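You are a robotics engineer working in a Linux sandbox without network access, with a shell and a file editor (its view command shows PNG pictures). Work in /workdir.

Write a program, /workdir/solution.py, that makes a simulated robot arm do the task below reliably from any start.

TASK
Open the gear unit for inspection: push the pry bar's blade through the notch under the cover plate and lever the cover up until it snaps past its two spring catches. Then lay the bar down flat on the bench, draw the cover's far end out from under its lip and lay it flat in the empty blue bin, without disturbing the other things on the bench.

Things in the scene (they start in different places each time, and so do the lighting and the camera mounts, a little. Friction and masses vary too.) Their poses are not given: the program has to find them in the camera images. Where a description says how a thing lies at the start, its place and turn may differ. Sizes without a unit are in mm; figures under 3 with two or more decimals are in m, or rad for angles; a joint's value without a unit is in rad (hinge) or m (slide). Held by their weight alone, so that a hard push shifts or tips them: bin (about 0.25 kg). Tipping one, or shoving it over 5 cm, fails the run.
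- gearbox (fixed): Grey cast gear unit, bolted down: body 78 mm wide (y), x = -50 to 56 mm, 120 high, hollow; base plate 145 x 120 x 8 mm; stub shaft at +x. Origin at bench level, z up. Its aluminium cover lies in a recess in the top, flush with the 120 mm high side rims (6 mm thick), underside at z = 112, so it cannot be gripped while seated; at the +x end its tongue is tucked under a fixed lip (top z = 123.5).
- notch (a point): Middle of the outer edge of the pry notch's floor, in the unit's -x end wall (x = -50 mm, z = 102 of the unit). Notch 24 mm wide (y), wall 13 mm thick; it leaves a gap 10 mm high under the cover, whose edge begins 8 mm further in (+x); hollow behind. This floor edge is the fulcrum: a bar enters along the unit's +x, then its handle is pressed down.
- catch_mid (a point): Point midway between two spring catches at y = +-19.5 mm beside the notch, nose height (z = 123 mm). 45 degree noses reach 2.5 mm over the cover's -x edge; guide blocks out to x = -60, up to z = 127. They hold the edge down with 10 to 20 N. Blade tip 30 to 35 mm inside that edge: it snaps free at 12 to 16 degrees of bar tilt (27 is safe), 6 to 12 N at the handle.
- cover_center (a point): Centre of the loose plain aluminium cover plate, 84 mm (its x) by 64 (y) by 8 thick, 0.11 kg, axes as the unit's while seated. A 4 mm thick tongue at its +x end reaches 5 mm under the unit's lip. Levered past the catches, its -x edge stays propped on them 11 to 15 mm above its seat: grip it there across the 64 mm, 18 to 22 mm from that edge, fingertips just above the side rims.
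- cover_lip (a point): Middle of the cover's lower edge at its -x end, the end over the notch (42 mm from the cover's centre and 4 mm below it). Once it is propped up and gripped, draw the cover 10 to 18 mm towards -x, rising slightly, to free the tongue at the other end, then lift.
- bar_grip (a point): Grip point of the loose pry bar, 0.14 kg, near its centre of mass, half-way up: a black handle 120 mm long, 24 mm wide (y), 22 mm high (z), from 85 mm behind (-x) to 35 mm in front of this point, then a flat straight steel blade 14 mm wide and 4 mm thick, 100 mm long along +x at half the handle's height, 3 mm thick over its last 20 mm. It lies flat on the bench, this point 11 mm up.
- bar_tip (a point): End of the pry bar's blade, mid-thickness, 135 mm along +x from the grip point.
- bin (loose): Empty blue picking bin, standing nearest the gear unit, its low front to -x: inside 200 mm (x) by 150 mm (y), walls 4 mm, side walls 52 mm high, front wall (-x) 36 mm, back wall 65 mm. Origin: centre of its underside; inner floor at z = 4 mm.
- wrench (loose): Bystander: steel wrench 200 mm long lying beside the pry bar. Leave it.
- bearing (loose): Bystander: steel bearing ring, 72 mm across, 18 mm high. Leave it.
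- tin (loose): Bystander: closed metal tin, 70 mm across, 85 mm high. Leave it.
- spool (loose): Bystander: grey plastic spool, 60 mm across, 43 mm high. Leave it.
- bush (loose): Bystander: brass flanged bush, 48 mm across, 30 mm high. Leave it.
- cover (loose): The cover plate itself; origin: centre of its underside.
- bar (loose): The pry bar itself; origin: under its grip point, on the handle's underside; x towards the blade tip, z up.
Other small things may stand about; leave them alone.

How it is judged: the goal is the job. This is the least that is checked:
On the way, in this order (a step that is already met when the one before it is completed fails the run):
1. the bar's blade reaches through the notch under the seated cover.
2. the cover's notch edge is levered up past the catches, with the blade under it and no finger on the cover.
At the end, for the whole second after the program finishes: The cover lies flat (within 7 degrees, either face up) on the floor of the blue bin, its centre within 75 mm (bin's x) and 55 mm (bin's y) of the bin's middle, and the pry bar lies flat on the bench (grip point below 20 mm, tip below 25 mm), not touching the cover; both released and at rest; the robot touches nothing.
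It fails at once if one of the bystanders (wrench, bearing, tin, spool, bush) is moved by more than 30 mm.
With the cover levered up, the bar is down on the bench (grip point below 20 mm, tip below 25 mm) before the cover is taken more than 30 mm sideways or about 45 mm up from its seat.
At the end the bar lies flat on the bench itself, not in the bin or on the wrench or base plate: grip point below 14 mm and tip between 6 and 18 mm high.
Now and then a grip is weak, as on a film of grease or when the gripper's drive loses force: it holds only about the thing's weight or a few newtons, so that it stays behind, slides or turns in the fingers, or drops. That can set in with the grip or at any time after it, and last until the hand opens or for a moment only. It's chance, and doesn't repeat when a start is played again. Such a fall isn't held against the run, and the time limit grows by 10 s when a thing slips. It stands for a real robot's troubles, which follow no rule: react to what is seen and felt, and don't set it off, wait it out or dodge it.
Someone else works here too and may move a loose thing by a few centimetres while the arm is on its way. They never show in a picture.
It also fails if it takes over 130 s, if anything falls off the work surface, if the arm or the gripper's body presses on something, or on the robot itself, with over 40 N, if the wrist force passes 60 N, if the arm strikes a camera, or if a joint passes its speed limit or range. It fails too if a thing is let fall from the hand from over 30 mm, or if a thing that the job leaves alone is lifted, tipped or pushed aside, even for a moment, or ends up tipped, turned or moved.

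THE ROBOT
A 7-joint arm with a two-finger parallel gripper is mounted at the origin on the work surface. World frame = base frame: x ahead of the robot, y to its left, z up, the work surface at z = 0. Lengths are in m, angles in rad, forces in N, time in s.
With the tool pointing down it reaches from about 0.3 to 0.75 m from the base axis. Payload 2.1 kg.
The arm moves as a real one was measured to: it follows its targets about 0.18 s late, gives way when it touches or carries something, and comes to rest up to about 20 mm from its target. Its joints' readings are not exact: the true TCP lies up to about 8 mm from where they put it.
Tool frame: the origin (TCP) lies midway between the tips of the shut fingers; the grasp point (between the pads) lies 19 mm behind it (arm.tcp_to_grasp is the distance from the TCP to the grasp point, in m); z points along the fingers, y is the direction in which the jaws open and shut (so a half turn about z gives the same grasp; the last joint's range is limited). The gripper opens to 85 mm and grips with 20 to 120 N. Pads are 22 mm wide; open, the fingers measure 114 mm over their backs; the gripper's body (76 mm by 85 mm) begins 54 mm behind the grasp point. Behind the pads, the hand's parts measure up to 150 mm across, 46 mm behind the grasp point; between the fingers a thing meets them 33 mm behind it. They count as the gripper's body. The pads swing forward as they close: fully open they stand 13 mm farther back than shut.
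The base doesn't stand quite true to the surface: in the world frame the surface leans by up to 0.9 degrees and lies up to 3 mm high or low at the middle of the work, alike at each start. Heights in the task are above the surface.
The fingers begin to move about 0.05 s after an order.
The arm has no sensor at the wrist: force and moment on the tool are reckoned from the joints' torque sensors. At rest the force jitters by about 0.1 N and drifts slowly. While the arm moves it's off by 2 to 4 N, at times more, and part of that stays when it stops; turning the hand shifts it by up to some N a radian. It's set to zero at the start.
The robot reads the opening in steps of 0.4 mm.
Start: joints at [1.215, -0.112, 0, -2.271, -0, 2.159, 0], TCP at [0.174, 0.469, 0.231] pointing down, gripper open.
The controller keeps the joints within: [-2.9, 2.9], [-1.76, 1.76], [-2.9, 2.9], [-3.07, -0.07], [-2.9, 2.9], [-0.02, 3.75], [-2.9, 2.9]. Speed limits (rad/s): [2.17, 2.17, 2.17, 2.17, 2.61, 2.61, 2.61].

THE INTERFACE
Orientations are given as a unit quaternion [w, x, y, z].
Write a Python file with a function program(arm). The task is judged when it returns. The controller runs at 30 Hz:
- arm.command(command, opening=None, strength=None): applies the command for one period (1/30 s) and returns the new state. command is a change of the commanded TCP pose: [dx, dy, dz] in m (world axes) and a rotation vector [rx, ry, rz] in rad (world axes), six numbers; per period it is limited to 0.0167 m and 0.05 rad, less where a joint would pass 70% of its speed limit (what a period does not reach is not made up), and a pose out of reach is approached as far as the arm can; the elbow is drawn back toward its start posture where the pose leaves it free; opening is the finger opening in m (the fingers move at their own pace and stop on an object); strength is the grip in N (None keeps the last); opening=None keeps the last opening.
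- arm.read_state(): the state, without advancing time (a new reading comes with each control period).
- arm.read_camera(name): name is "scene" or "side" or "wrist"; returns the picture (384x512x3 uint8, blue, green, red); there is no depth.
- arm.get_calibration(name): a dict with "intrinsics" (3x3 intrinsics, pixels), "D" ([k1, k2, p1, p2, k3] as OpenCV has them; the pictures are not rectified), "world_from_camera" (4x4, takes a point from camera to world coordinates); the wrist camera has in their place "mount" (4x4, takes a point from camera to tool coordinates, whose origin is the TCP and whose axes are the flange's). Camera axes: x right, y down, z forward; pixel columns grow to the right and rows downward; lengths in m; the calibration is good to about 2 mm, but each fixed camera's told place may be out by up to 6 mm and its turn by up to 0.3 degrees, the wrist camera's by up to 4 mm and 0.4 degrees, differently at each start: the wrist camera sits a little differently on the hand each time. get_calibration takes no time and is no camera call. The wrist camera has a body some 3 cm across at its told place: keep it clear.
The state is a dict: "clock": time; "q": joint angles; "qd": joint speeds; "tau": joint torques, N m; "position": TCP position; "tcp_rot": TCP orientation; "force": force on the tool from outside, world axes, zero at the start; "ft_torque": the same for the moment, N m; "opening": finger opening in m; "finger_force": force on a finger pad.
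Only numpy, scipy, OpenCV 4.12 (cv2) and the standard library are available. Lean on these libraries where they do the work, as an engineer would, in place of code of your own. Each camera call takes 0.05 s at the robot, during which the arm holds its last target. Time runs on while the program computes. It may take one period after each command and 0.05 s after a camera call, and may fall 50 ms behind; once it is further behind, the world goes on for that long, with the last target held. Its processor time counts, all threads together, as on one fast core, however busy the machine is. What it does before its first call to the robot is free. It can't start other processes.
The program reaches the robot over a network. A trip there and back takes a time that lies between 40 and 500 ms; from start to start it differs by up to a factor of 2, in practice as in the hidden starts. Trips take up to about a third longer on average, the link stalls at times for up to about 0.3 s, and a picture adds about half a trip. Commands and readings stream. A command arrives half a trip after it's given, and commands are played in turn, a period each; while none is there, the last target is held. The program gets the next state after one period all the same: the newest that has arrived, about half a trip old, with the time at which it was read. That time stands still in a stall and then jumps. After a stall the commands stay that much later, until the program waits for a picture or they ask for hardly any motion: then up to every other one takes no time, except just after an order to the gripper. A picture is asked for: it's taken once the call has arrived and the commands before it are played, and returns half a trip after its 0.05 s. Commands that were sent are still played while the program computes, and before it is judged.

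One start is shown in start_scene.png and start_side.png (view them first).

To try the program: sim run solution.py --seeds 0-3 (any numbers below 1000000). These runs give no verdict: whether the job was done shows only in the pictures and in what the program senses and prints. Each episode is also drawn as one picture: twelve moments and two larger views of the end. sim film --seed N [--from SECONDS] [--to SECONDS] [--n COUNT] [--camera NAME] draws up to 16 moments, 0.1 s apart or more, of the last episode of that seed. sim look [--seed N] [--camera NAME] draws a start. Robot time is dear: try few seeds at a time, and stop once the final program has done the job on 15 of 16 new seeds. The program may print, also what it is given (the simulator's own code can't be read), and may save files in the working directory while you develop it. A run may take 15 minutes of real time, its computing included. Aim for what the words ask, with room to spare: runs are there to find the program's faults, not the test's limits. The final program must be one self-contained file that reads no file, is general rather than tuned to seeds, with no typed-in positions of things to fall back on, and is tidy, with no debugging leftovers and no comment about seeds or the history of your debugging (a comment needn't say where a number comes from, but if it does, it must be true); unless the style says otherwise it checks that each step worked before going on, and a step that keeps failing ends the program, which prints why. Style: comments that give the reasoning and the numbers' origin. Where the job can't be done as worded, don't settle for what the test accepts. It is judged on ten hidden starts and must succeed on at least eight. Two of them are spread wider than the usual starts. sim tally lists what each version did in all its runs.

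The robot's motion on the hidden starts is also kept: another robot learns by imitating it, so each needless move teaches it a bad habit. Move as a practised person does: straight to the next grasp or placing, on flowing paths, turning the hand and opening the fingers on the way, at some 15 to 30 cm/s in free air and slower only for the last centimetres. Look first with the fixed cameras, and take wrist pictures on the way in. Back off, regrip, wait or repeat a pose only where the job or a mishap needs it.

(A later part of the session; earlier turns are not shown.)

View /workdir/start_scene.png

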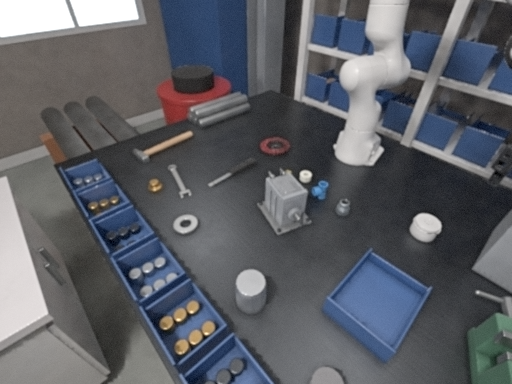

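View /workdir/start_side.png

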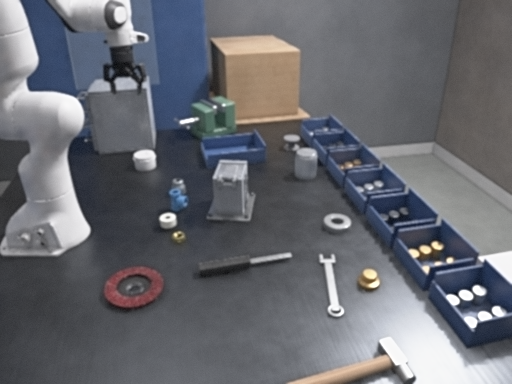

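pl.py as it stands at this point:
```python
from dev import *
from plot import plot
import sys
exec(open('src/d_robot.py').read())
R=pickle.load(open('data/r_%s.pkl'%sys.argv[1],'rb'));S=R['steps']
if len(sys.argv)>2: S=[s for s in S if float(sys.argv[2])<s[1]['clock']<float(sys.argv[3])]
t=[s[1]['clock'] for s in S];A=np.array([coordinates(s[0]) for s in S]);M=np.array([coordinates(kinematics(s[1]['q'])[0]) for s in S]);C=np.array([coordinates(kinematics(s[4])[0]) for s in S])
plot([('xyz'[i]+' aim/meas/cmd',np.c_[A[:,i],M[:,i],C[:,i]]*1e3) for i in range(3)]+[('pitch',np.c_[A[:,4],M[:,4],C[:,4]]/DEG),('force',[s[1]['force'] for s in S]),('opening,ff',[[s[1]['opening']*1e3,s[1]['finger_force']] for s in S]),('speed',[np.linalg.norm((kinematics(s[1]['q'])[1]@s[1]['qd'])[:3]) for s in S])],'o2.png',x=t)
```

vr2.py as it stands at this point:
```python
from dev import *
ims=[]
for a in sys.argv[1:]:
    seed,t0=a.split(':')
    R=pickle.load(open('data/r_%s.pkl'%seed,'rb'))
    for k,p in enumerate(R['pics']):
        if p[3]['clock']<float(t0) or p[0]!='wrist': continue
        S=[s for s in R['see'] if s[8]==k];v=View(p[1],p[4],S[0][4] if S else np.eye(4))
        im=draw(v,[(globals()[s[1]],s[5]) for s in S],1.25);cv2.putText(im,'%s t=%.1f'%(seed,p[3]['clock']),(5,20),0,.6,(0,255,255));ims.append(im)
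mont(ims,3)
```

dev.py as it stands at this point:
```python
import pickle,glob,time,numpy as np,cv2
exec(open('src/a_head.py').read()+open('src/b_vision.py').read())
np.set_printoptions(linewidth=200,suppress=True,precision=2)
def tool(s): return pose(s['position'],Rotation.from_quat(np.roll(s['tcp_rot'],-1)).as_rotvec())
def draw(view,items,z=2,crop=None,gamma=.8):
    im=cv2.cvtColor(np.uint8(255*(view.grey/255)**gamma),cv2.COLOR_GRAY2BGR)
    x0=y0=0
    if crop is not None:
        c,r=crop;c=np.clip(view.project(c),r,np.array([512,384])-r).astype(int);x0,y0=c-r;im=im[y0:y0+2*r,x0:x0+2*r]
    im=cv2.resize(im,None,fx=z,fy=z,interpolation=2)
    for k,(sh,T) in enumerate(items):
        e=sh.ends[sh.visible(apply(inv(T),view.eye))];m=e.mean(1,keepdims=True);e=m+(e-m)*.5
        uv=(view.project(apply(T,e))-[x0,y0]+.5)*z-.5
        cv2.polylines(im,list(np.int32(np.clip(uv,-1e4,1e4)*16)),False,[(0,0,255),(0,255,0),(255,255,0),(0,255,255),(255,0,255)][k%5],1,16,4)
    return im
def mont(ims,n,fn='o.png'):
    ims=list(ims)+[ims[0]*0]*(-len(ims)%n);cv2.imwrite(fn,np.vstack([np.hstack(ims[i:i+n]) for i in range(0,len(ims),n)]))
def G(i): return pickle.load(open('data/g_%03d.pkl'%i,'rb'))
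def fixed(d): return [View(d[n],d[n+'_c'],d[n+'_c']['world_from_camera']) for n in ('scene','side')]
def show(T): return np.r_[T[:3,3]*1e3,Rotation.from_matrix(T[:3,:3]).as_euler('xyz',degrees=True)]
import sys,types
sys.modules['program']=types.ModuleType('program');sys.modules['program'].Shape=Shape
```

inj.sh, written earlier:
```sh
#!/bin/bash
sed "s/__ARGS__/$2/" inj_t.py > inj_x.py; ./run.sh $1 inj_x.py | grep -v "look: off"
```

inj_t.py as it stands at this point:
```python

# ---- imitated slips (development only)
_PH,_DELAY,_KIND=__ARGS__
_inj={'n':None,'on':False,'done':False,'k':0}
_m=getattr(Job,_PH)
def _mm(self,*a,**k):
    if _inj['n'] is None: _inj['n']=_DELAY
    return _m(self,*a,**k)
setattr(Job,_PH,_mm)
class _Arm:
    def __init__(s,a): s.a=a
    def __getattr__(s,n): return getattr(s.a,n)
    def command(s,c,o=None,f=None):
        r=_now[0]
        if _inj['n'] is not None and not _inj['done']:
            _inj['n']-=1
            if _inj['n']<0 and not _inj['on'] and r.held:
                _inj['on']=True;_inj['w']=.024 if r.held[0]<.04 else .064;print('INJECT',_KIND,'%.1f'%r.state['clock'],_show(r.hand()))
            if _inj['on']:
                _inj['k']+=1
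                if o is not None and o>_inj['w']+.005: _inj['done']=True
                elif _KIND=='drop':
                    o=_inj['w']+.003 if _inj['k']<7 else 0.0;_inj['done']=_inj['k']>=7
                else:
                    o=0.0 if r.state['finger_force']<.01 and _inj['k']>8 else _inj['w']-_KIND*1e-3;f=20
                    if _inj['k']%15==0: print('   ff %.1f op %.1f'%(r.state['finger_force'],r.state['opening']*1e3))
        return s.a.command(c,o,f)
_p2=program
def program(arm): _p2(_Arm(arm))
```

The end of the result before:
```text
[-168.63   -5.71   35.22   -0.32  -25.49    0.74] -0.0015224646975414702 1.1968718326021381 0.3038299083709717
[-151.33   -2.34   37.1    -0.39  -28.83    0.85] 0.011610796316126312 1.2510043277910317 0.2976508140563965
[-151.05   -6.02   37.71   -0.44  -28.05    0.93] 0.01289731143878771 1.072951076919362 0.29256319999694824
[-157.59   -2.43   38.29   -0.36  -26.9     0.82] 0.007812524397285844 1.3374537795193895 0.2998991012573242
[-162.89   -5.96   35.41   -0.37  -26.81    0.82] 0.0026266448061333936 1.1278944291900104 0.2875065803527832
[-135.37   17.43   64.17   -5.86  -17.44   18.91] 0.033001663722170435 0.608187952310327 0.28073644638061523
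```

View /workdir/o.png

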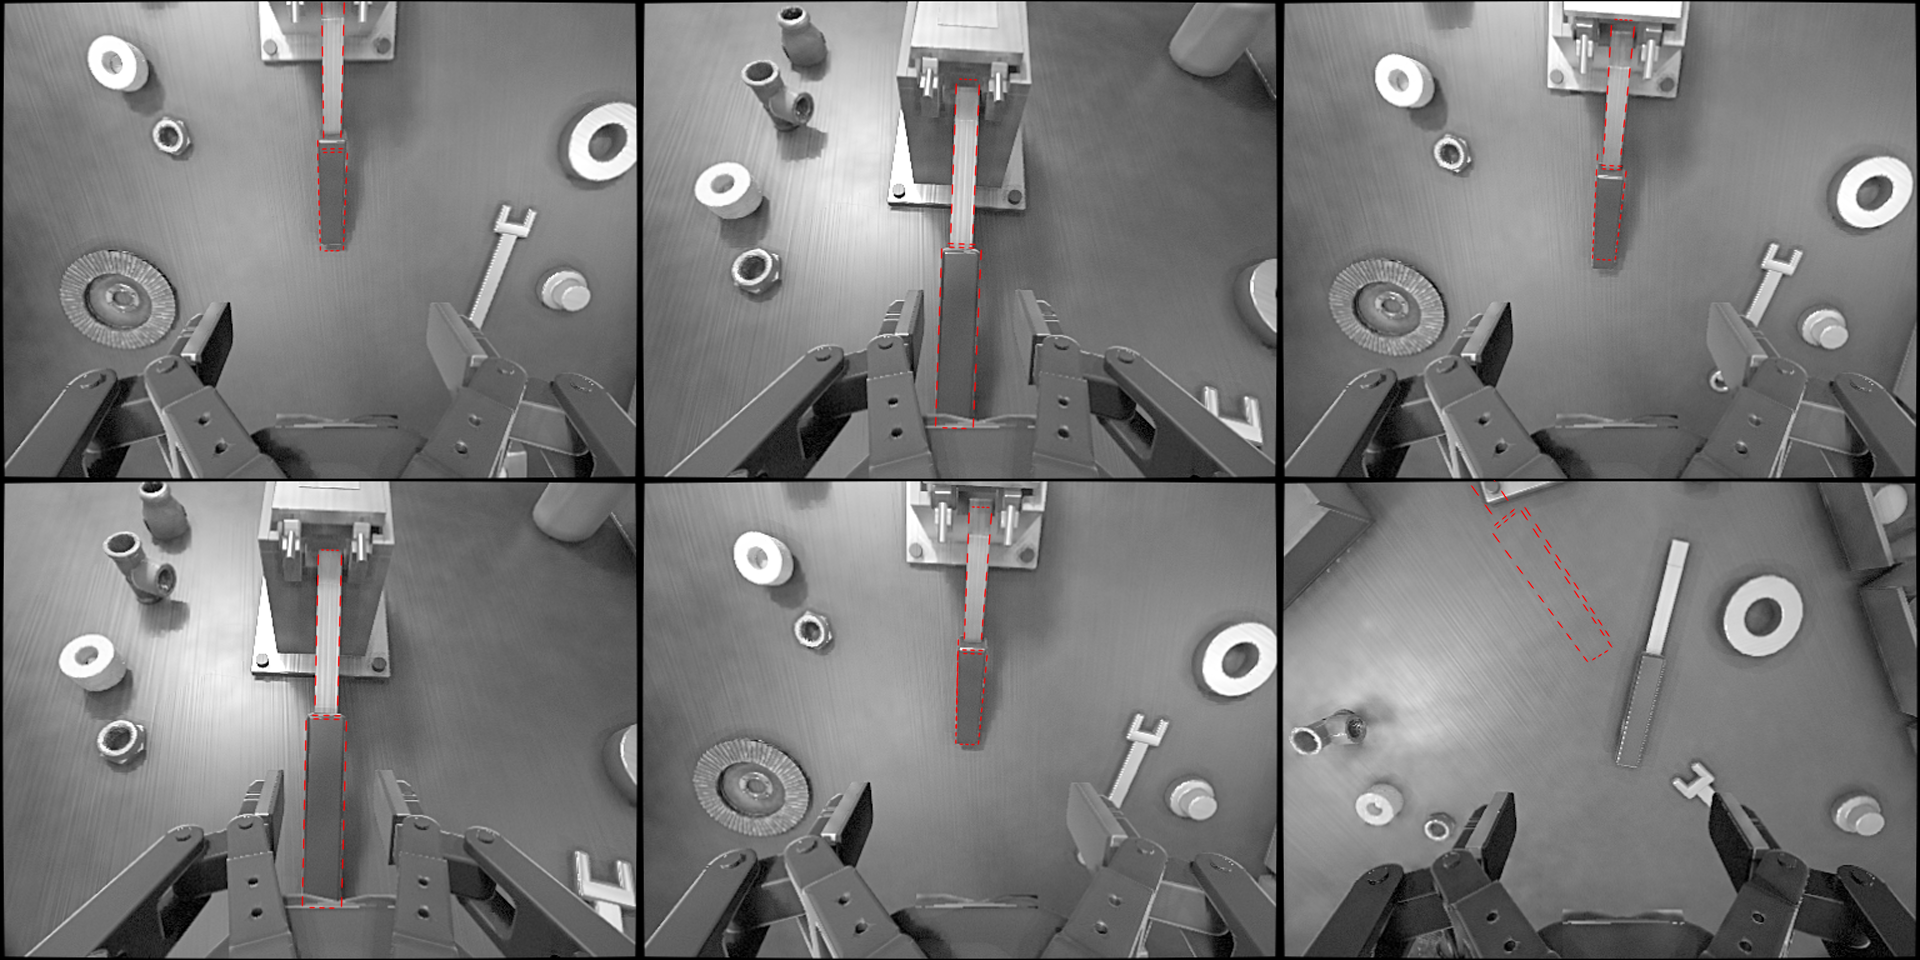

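```bash
cd /workdir; python3 - <<'E'
s=open('inj_t.py').read()
s=s.replace("_PH,_DELAY,_KIND=__ARGS__","_PH,_DELAY,_KIND,_DUR=(__ARGS__,9999)[:4]").replace("                elif _KIND=='drop':","                elif _inj['k']>_DUR: o,f=0.0,70;_inj['done']=True\n                elif _KIND=='drop':")
open('inj_t.py','w').write(s)
E
./inj.sh 17 "'put_bar_away',8,'drop'"; ./inj.sh 19 "'put_cover_in_bin',45,0.04,14"; ./inj.sh 20 "'lever',-1,-0.02"
```

```text
seed 17: ran (40.47 s, 1.84 s of it while the program computed)
  peaks (forces smoothed over 0.04 s; joint_speed as a share of its limit): {'wrist_N': 11.95, 'joint_speed': 0.5}
  printed:
      1.8 find_bar [511.4, -236.2, -0.0, -0.0, -0.0, -157.4] rel  s=1.09 473ms
    plan along 12 lean 18 skew 0 gap 320
      7.0 see_bar [510.9, -244.7, 3.3, 0.0, 0.0, -158.7] rel [3.7, 7.6, 3.3, 0.0, 0.0, -1.3] s=1.31 62ms
     11.8 see_held_bar [449.3, -138.4, 142.2, 0.1, -0.0, 83.7] rel [-0.6, 0.1, -0.2, -0.0, 0.1, 0.0] s=1.09 3ms
     11.8 see_housing [472.9, 32.5, 0.7, 0.1, 0.0, 83.9] rel [-6.0, -3.4, 0.7, 0.1, 0.0, 0.2] s=0.67 24ms
     15.6 see_housing [470.9, 34.8, 1.4, 0.4, 0.1, 84.1] rel [2.1, 2.2, 0.7, 0.3, 0.0, 0.2] s=0.71 19ms
     15.6 see_cover [472.7, 36.6, 121.1, 0.4, 9.2, 84.6] rel [1.8, -0.8, 119.7, 0.0, 9.2, 0.4] s=0.61 23ms
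          RISE 14.4
          lever True
    INJECT drop 15.9 [461.0, -85.5, 75.5, -0.2, -40.0, 84.2]
    The bar slipped out of the hand.
     18.8 find_bar [460.8, -137.8, -0.0, -0.0, 0.0, 84.5] rel  s=0.77 257ms
     18.8 find_bar_in_notch [462.6, -113.1, 40.1, -0.1, -28.7, 84.3] rel  s=1.19 300ms
     21.2 see_housing [470.1, 36.3, 0.3, 0.4, -0.2, 84.8] rel [3.4, 3.2, -0.5, 0.3, -0.3, 0.9] s=0.67 19ms
     21.2 see_cover [471.2, 36.2, 118.8, 0.5, 7.3, 85.0] rel [0.5, -0.3, 118.5, 0.1, 7.5, 0.1] s=0.61 20ms
          RISE 12.0
     21.2 find_bar_in_notch [456.6, -122.0, 37.2, 0.6, -26.3, 84.4] rel  s=1.19 298ms
     27.4 see_bar [492.5, -205.7, 2.6, 0.0, 0.0, 40.2] rel [-3.9, 0.1, -0.7, 0.0, 0.0, 0.4] s=1.28 71ms
     30.4 see_propped_unit [473.3, 33.8, 2.4, 0.0, -0.0, 84.0] rel [-2.1, -3.4, 2.2, -0.4, 0.2, -0.8] s=0.60 42ms
          RISE 12.0
     35.4 see_bin [482.3, 364.4, 1.3, -0.0, 0.0, 0.5] rel [8.8, -0.0, 1.3, -0.0, 0.0, -0.3] s=0.57 8ms
     35.4 see_held_cover [475.0, 363.7, 143.4, 0.1, 0.1, 90.7] rel [1.0, 0.1, -0.2, -0.0, -0.1, -0.1] s=0.75 0ms
     38.9 see_loose_cover [487.1, 365.7, 7.3, -0.0, 0.1, 91.1] rel [1.3, -4.8, 2.0, -0.0, 0.1, 0.6] s=1.14 28ms
    Done: the cover is in the bin and the bar on the bench.
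seed 17 drawn, picture: /workdir/pics/film_81_17.png
1 run
seed 19: ran (33.98 s, 1.35 s of it while the program computed)
  peaks (forces smoothed over 0.04 s; joint_speed as a share of its limit): {'wrist_N': 25.38, 'joint_speed': 0.36}
  printed:
      1.2 find_bar [500.4, -304.4, -0.0, 0.0, -0.0, 95.4] rel  s=1.03 498ms
    plan along 12 lean 18 skew 0 gap 226
      6.5 see_bar [499.0, -312.5, -0.4, 0.0, -0.0, 95.2] rel [-8.0, 2.2, -0.4, 0.0, -0.0, -0.2] s=1.24 72ms
     10.8 see_held_bar [483.1, -90.7, 144.0, 0.1, -0.2, 72.2] rel [0.2, 0.0, 0.3, -0.0, -0.1, 0.1] s=1.02 3ms
     10.8 see_housing [548.0, 79.7, -0.3, 0.1, 0.0, 70.8] rel [-1.7, -6.9, -0.3, 0.1, 0.0, -1.2] s=0.59 23ms
     14.4 see_housing [546.6, 81.6, 2.9, 0.2, -0.3, 70.8] rel [1.3, 1.9, 3.2, 0.1, -0.3, -0.0] s=0.56 19ms
     14.4 see_cover [547.4, 80.4, 124.6, 0.2, 10.5, 71.5] rel [-0.2, -0.7, 121.7, 0.0, 10.8, 0.7] s=0.50 20ms
          RISE 17.6
          lever True
     18.1 see_bar [506.9, -178.3, -1.0, 0.0, 0.0, 71.0] rel [0.4, -2.6, -0.6, 0.0, 0.0, 0.1] s=1.35 64ms
     20.9 see_propped_unit [547.9, 77.0, 0.7, 0.2, -0.2, 70.0] rel [-2.6, -0.8, 1.0, 0.1, -0.2, -0.8] s=0.59 39ms
          RISE 12.0
    The cover slipped out of the hand.
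     24.7 see_cover [548.5, 76.7, 116.0, 0.2, 3.6, 70.2] rel [0.2, -0.3, 115.3, 0.0, 3.8, 0.2] s=0.59 164ms
     24.7 see_shifted_cover [547.5, 80.7, 121.5, 0.5, 5.4, 70.1] rel [3.8, 2.1, 120.7, 0.3, 5.6, 0.0] s=0.76 196ms
          RISE 12.8
    INJECT 0.04 26.4 [541.3, 59.3, 120.5, -0.3, -0.1, 70.1]
     29.2 see_bin [495.4, 280.8, 0.3, 0.0, 0.0, -1.8] rel [8.9, 3.1, 0.3, 0.0, 0.0, -1.4] s=0.62 7ms
     29.2 see_held_cover [486.5, 278.2, 144.3, 0.1, 2.1, 90.0] rel [0.7, 0.2, -0.4, 0.0, 2.1, 0.3] s=0.70 129ms
     32.5 see_loose_cover [500.2, 281.4, 5.7, -0.0, 0.1, 88.4] rel [0.8, -4.7, 1.3, -0.0, 0.1, 0.2] s=1.15 27ms
    Done: the cover is in the bin and the bar on the bench.
seed 19 drawn, picture: /workdir/pics/film_82_19.png
1 run
seed 20: ran (33.45 s, 1.3 s of it while the program computed)
  peaks (forces smoothed over 0.04 s; joint_speed as a share of its limit): {'wrist_N': 10.95, 'joint_speed': 0.52}; upsets: ['bin was moved 26 mm at 27.2 s']
  printed:
      1.2 find_bar [530.2, -340.3, -0.0, 0.0, 0.0, 142.0] rel  s=0.88 475ms
    plan along 12 lean 18 skew 0 gap 264
      6.5 see_bar [533.9, -346.3, 4.2, 0.0, 0.0, 141.1] rel [-6.5, 2.4, 4.2, 0.0, 0.0, -1.0] s=1.10 59ms
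     10.6 see_held_bar [545.0, -163.4, 143.2, 0.1, -0.0, 91.6] rel [-0.2, 0.4, -0.0, -0.0, 0.0, 0.5] s=1.03 3ms
     10.6 see_housing [547.8, 19.6, -1.2, -0.1, -0.3, 90.4] rel [0.2, -4.2, -1.2, -0.1, -0.3, -0.7] s=0.57 26ms
    INJECT -0.02 12.2 [550.2, -117.2, 111.6, -0.3, -15.3, 90.0]
       ff 0.0 op 24.0
       ff 21.3 op 22.9
       ff 0.7 op 24.0
     14.1 see_housing [546.5, 19.6, 1.3, 0.0, 0.1, 91.0] rel [0.1, 1.2, 2.5, 0.1, 0.4, 0.6] s=0.61 15ms
     14.1 see_cover [546.1, 19.5, 115.4, 0.1, 2.4, 91.0] rel [-0.2, 0.5, 114.1, 0.0, 2.3, 0.0] s=0.51 19ms
          RISE 3.7
          lever False
     14.1 see_housing [546.5, 19.6, 1.3, 0.0, 0.1, 91.0] rel [0.1, 1.2, 2.5, 0.1, 0.4, 0.6] s=0.61 20ms
     14.1 see_cover [546.1, 19.5, 115.4, 0.1, 2.4, 91.0] rel [-0.2, 0.5, 114.1, 0.0, 2.3, 0.0] s=0.51 20ms
     14.1 see_held_bar_in_notch [548.7, -111.4, 79.8, 0.2, -10.1, 90.2] rel [-131.1, 0.1, 78.3, 0.1, -10.2, -0.8] s=1.08 31ms
    The bar gave way in the hand; taking a new grip.
     17.3 see_housing [546.6, 21.0, 0.7, 0.0, -0.3, 90.8] rel [1.4, 1.1, 1.9, 0.1, -0.0, 0.4] s=0.58 19ms
     17.3 see_cover [547.4, 20.3, 122.4, 0.1, 10.6, 90.9] rel [0.0, -0.8, 121.7, 0.1, 10.9, 0.2] s=0.54 23ms
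          RISE 17.7
          lever True
     21.4 see_bar [591.1, -206.5, 3.5, 0.0, 0.0, 15.2] rel [-3.1, 0.4, -0.7, 0.0, 0.0, -0.2] s=1.22 70ms
     24.2 see_propped_unit [549.8, 17.1, -0.2, -0.1, -0.5, 90.5] rel [-2.5, -2.0, 1.0, -0.0, -0.2, 0.1] s=0.57 39ms
          RISE 12.0
     28.4 see_bin [537.4, 281.1, 0.4, -0.0, -0.0, -3.8] rel [-11.6, 12.4, 0.4, -0.0, -0.0, -1.9] s=0.61 7ms
     28.4 see_held_cover [548.1, 271.6, 147.8, 0.0, -1.3, 88.7] rel [2.3, 0.6, 2.0, -0.0, -1.2, 0.7] s=0.58 139ms
     32.0 see_loose_cover [540.3, 282.2, 6.7, -0.0, 0.1, 86.6] rel [1.3, -2.9, 2.3, -0.0, 0.1, 0.5] s=1.12 27ms
    Done: the cover is in the bin and the bar on the bench.
seed 20 drawn, picture: /workdir/pics/film_83_20.png
1 run
```

```bash
cd /workdir; python3 pl.py 19 20 34; python3 vr2.py 19:20
```

View /workdir/o2.png

View /workdir/o.png

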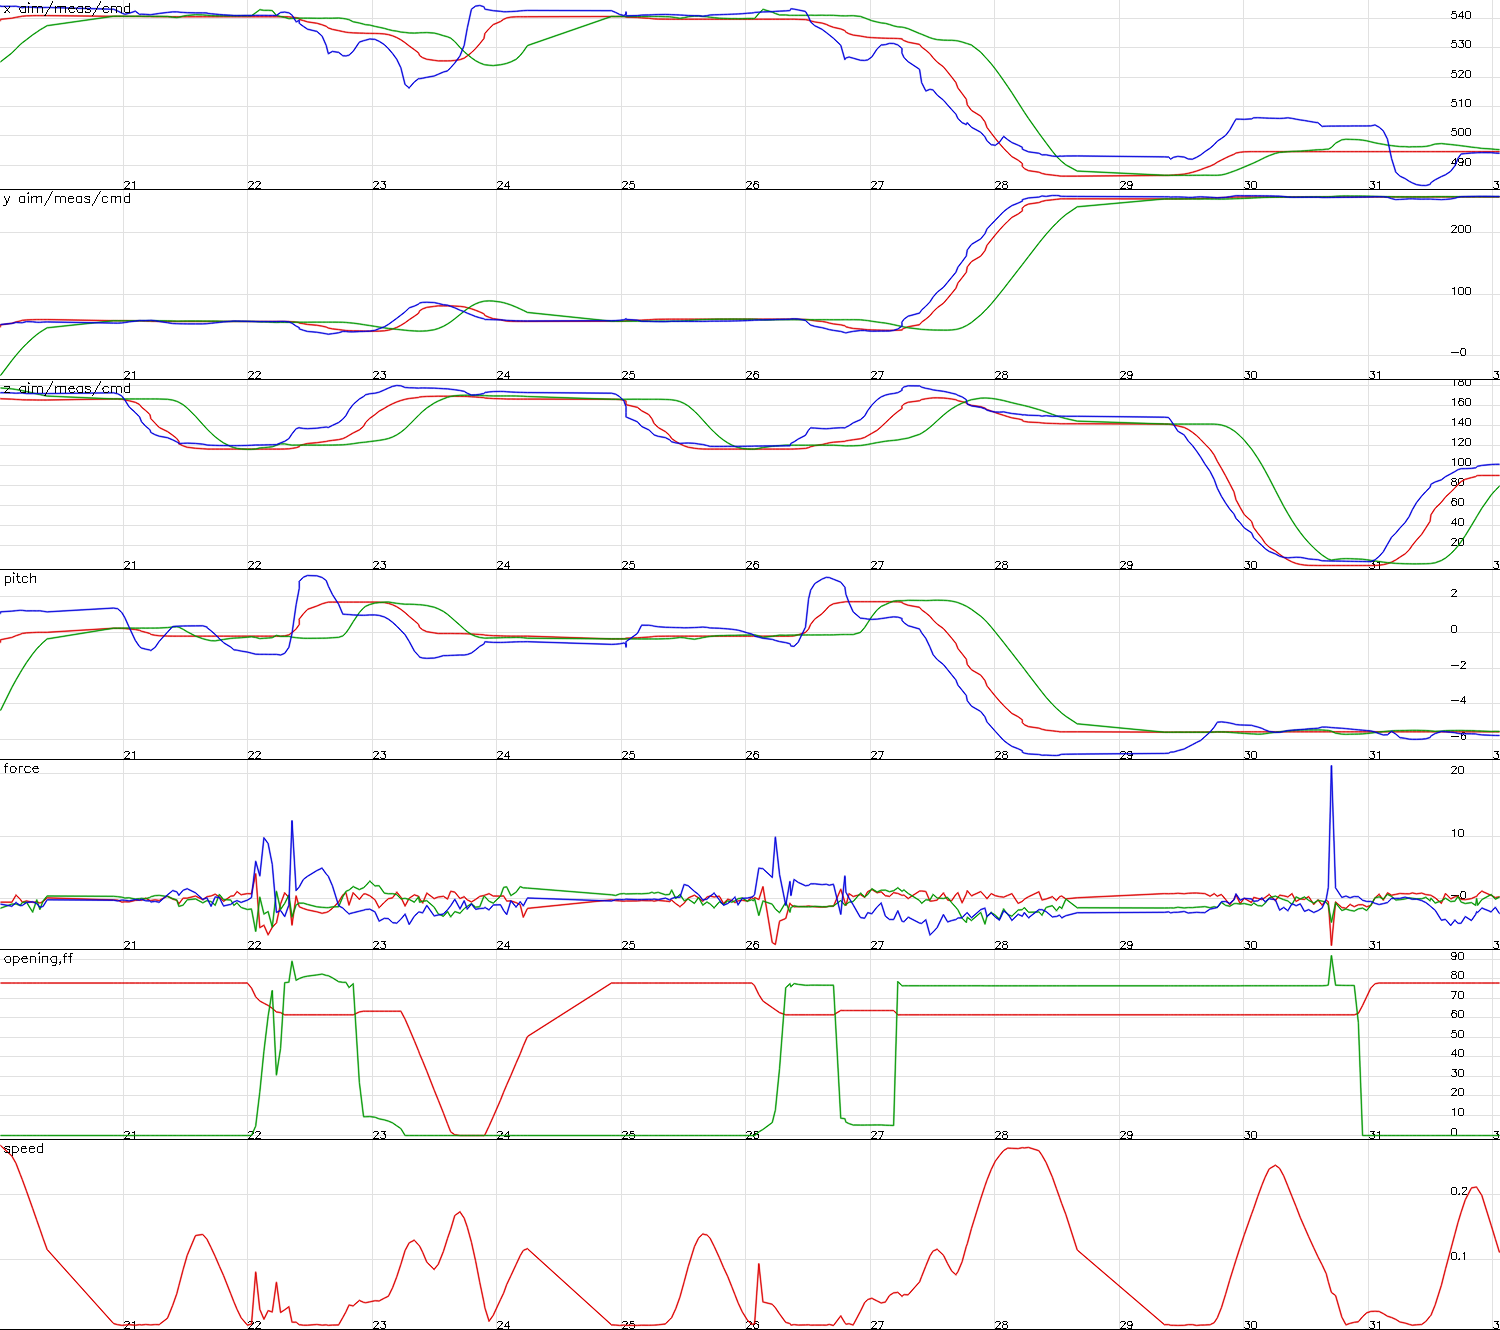

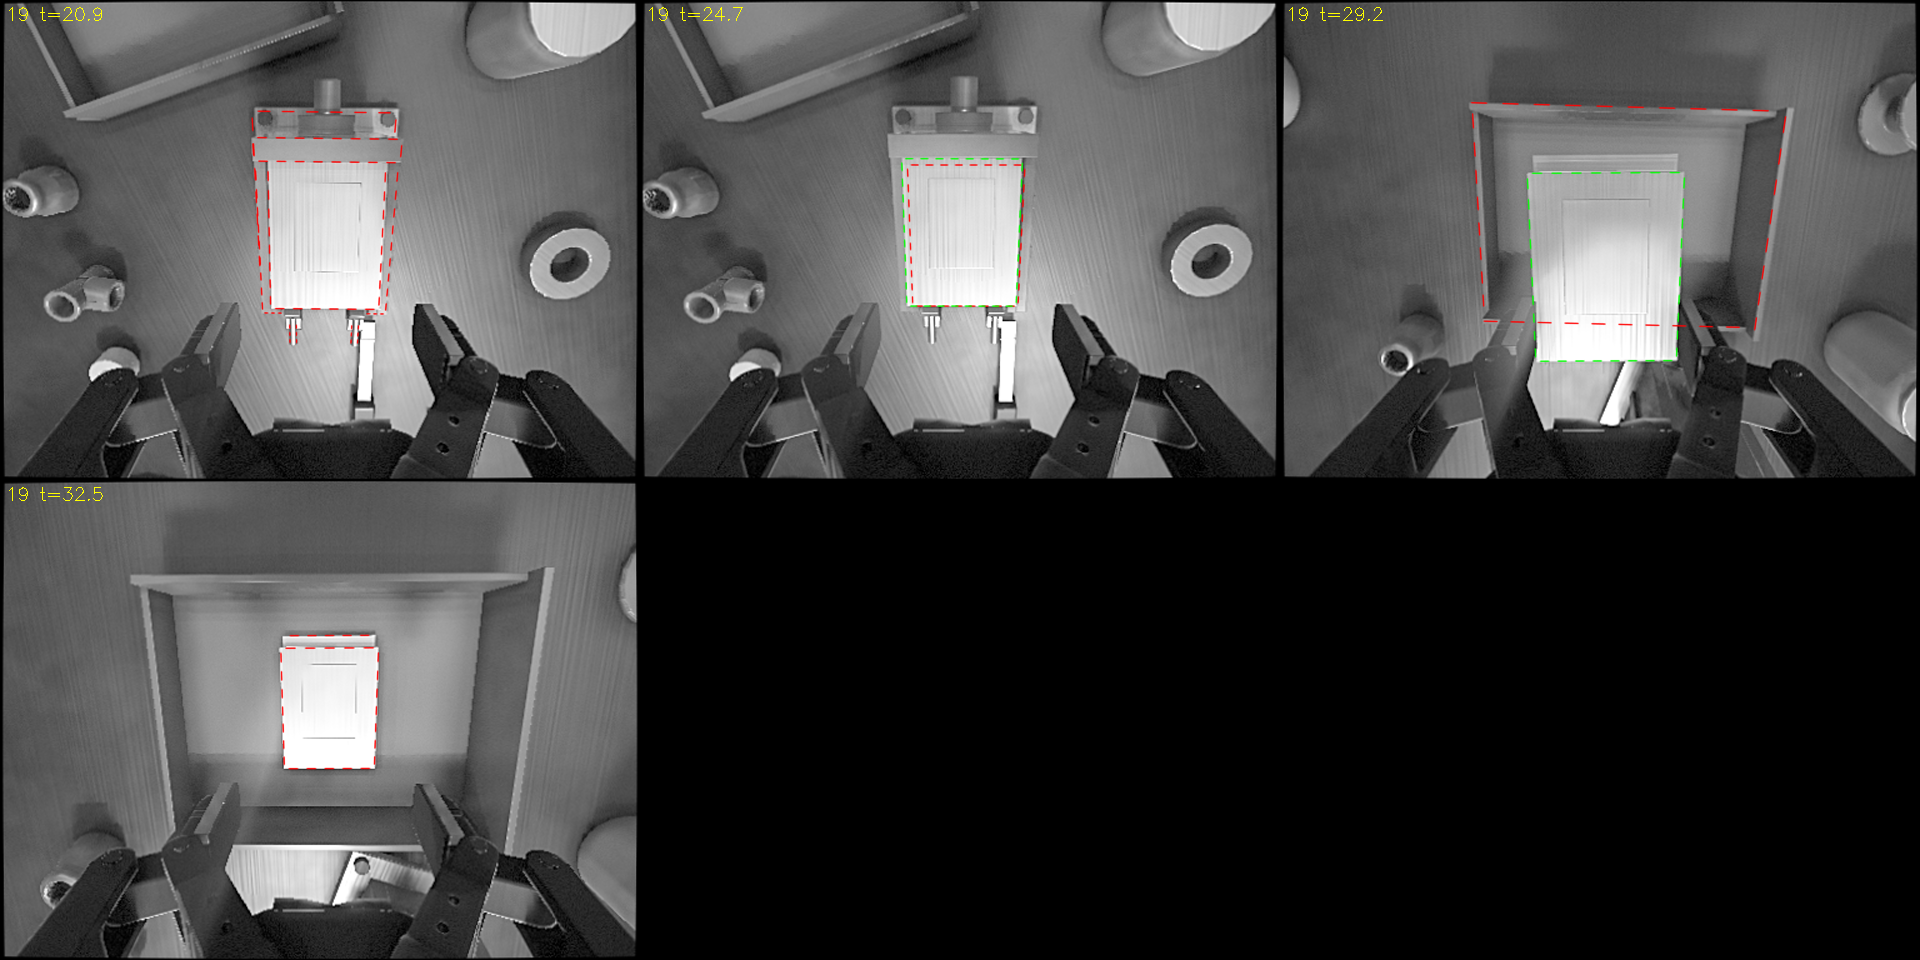

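```bash
cd /workdir; cat > t10.py <<'E'
from dev import *
for seed in sys.argv[1:]:
  R=pickle.load(open('data/r_%s.pkl'%seed,'rb'));S=R['steps']
  U=[s for s in R['see'] if s[0]=='see_propped_unit']
  if not U: continue
  U=U[0];top=2*U[5][2,3]-U[7][0][2,3]
  z=np.array([s[1]['position'][2] for s in S])*1e3;a=np.array([s[0][2,3] for s in S])*1e3;ff=np.array([s[1]['finger_force'] for s in S]);op=np.array([s[1]['opening'] for s in S]);F=np.array([s[1]['force'][2] for s in S])
  g=np.where((ff>60)&(op>.055))[0];i=g[0];j=g[-1];b=np.where((ff>90)&(op<.03))[0];k=b[0];l=b[-1]
  print(seed,'cover grip: before %.1f after %.1f  -mean %.1f -top %.1f | bin: z-aim %.1f Fpk %.0f| bar grip rise %.1f Fpk %.0f| bar down z-aim %.1f'%(z[i-9],z[i+2],z[i+2]-U[5][2,3]*1e3,z[i+2]-top*1e3,z[j]-a[j],F[j-15:j].max(),z[k+2]-z[k-4],F[k-4:k+2].max(),z[l]-a[l]))
E
python3 t10.py 0 1 4 5 6 7 8 9 10 11 12 13 14 15 16 17 18 19 20 29
```

```text
0 cover grip: before 118.8 after 120.2  -mean 120.3 -top 119.8 | bin: z-aim 7.8 Fpk 5| bar grip rise 0.6 Fpk 1| bar down z-aim 3.7
1 cover grip: before 120.6 after 122.8  -mean 120.7 -top 119.5 | bin: z-aim 4.5 Fpk 3| bar grip rise 1.9 Fpk 9| bar down z-aim 6.5
4 cover grip: before 121.3 after 123.1  -mean 121.4 -top 121.3 | bin: z-aim 4.3 Fpk 17| bar grip rise 0.7 Fpk 4| bar down z-aim 3.7
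5 cover grip: before 117.8 after 120.9  -mean 118.9 -top 118.0 | bin: z-aim 5.1 Fpk 24| bar grip rise 0.9 Fpk 17| bar down z-aim 2.0
6 cover grip: before 117.9 after 121.6  -mean 119.7 -top 118.9 | bin: z-aim 4.4 Fpk 11| bar grip rise 0.6 Fpk 1| bar down z-aim 1.6
7 cover grip: before 120.8 after 122.4  -mean 119.3 -top 118.9 | bin: z-aim 4.2 Fpk 19| bar grip rise 0.6 Fpk 9| bar down z-aim 4.8
8 cover grip: before 117.5 after 121.0  -mean 119.2 -top 117.5 | bin: z-aim -3.6 Fpk 6| bar grip rise 0.5 Fpk 20| bar down z-aim 4.4
9 cover grip: before 116.5 after 119.9  -mean 119.1 -top 118.8 | bin: z-aim 14.2 Fpk 9| bar grip rise 1.0 Fpk 18| bar down z-aim 0.8
10 cover grip: before 121.3 after 123.1  -mean 117.9 -top 115.8 | bin: z-aim 6.5 Fpk 24| bar grip rise 0.6 Fpk 4| bar down z-aim 5.4
11 cover grip: before 119.5 after 120.0  -mean 117.4 -top 114.8 | bin: z-aim 10.3 Fpk 34| bar grip rise 0.3 Fpk 9| bar down z-aim 1.5
12 cover grip: before 121.5 after 122.2  -mean 116.3 -top 115.3 | bin: z-aim 10.4 Fpk 10| bar grip rise 0.9 Fpk 2| bar down z-aim 0.7
13 cover grip: before 120.9 after 121.0  -mean 119.0 -top 118.4 | bin: z-aim 11.7 Fpk 0| bar grip rise 0.9 Fpk 17| bar down z-aim 4.8
14 cover grip: before 119.5 after 122.1  -mean 118.9 -top 117.6 | bin: z-aim 4.9 Fpk 9| bar grip rise 0.9 Fpk 2| bar down z-aim 2.0
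15 cover grip: before 120.2 after 122.4  -mean 119.0 -top 118.7 | bin: z-aim 9.4 Fpk 30| bar grip rise 1.2 Fpk 2| bar down z-aim 3.8
16 cover grip: before 120.0 after 121.4  -mean 117.1 -top 116.8 | bin: z-aim 14.4 Fpk -0| bar grip rise 0.2 Fpk 10| bar down z-aim 3.2
17 cover grip: before 118.3 after 119.6  -mean 117.2 -top 115.0 | bin: z-aim 7.0 Fpk 23| bar grip rise 0.7 Fpk 7| bar down z-aim -0.6
18 cover grip: before 121.6 after 122.9  -mean 118.3 -top 117.1 | bin: z-aim 5.1 Fpk 3| bar grip rise 0.7 Fpk 2| bar down z-aim 58.1
19 cover grip: before 119.2 after 120.5  -mean 119.8 -top 118.7 | bin: z-aim 6.6 Fpk 21| bar grip rise 1.2 Fpk 5| bar down z-aim 3.3
20 cover grip: before 117.1 after 119.9  -mean 120.1 -top 119.1 | bin: z-aim 7.8 Fpk 2| bar grip rise 0.6 Fpk 1| bar down z-aim 2.1
29 cover grip: before 116.7 after 120.6  -mean 119.7 -top 118.9 | bin: z-aim 5.1 Fpk 29| bar grip rise 0.6 Fpk 15| bar down z-aim 2.3
```

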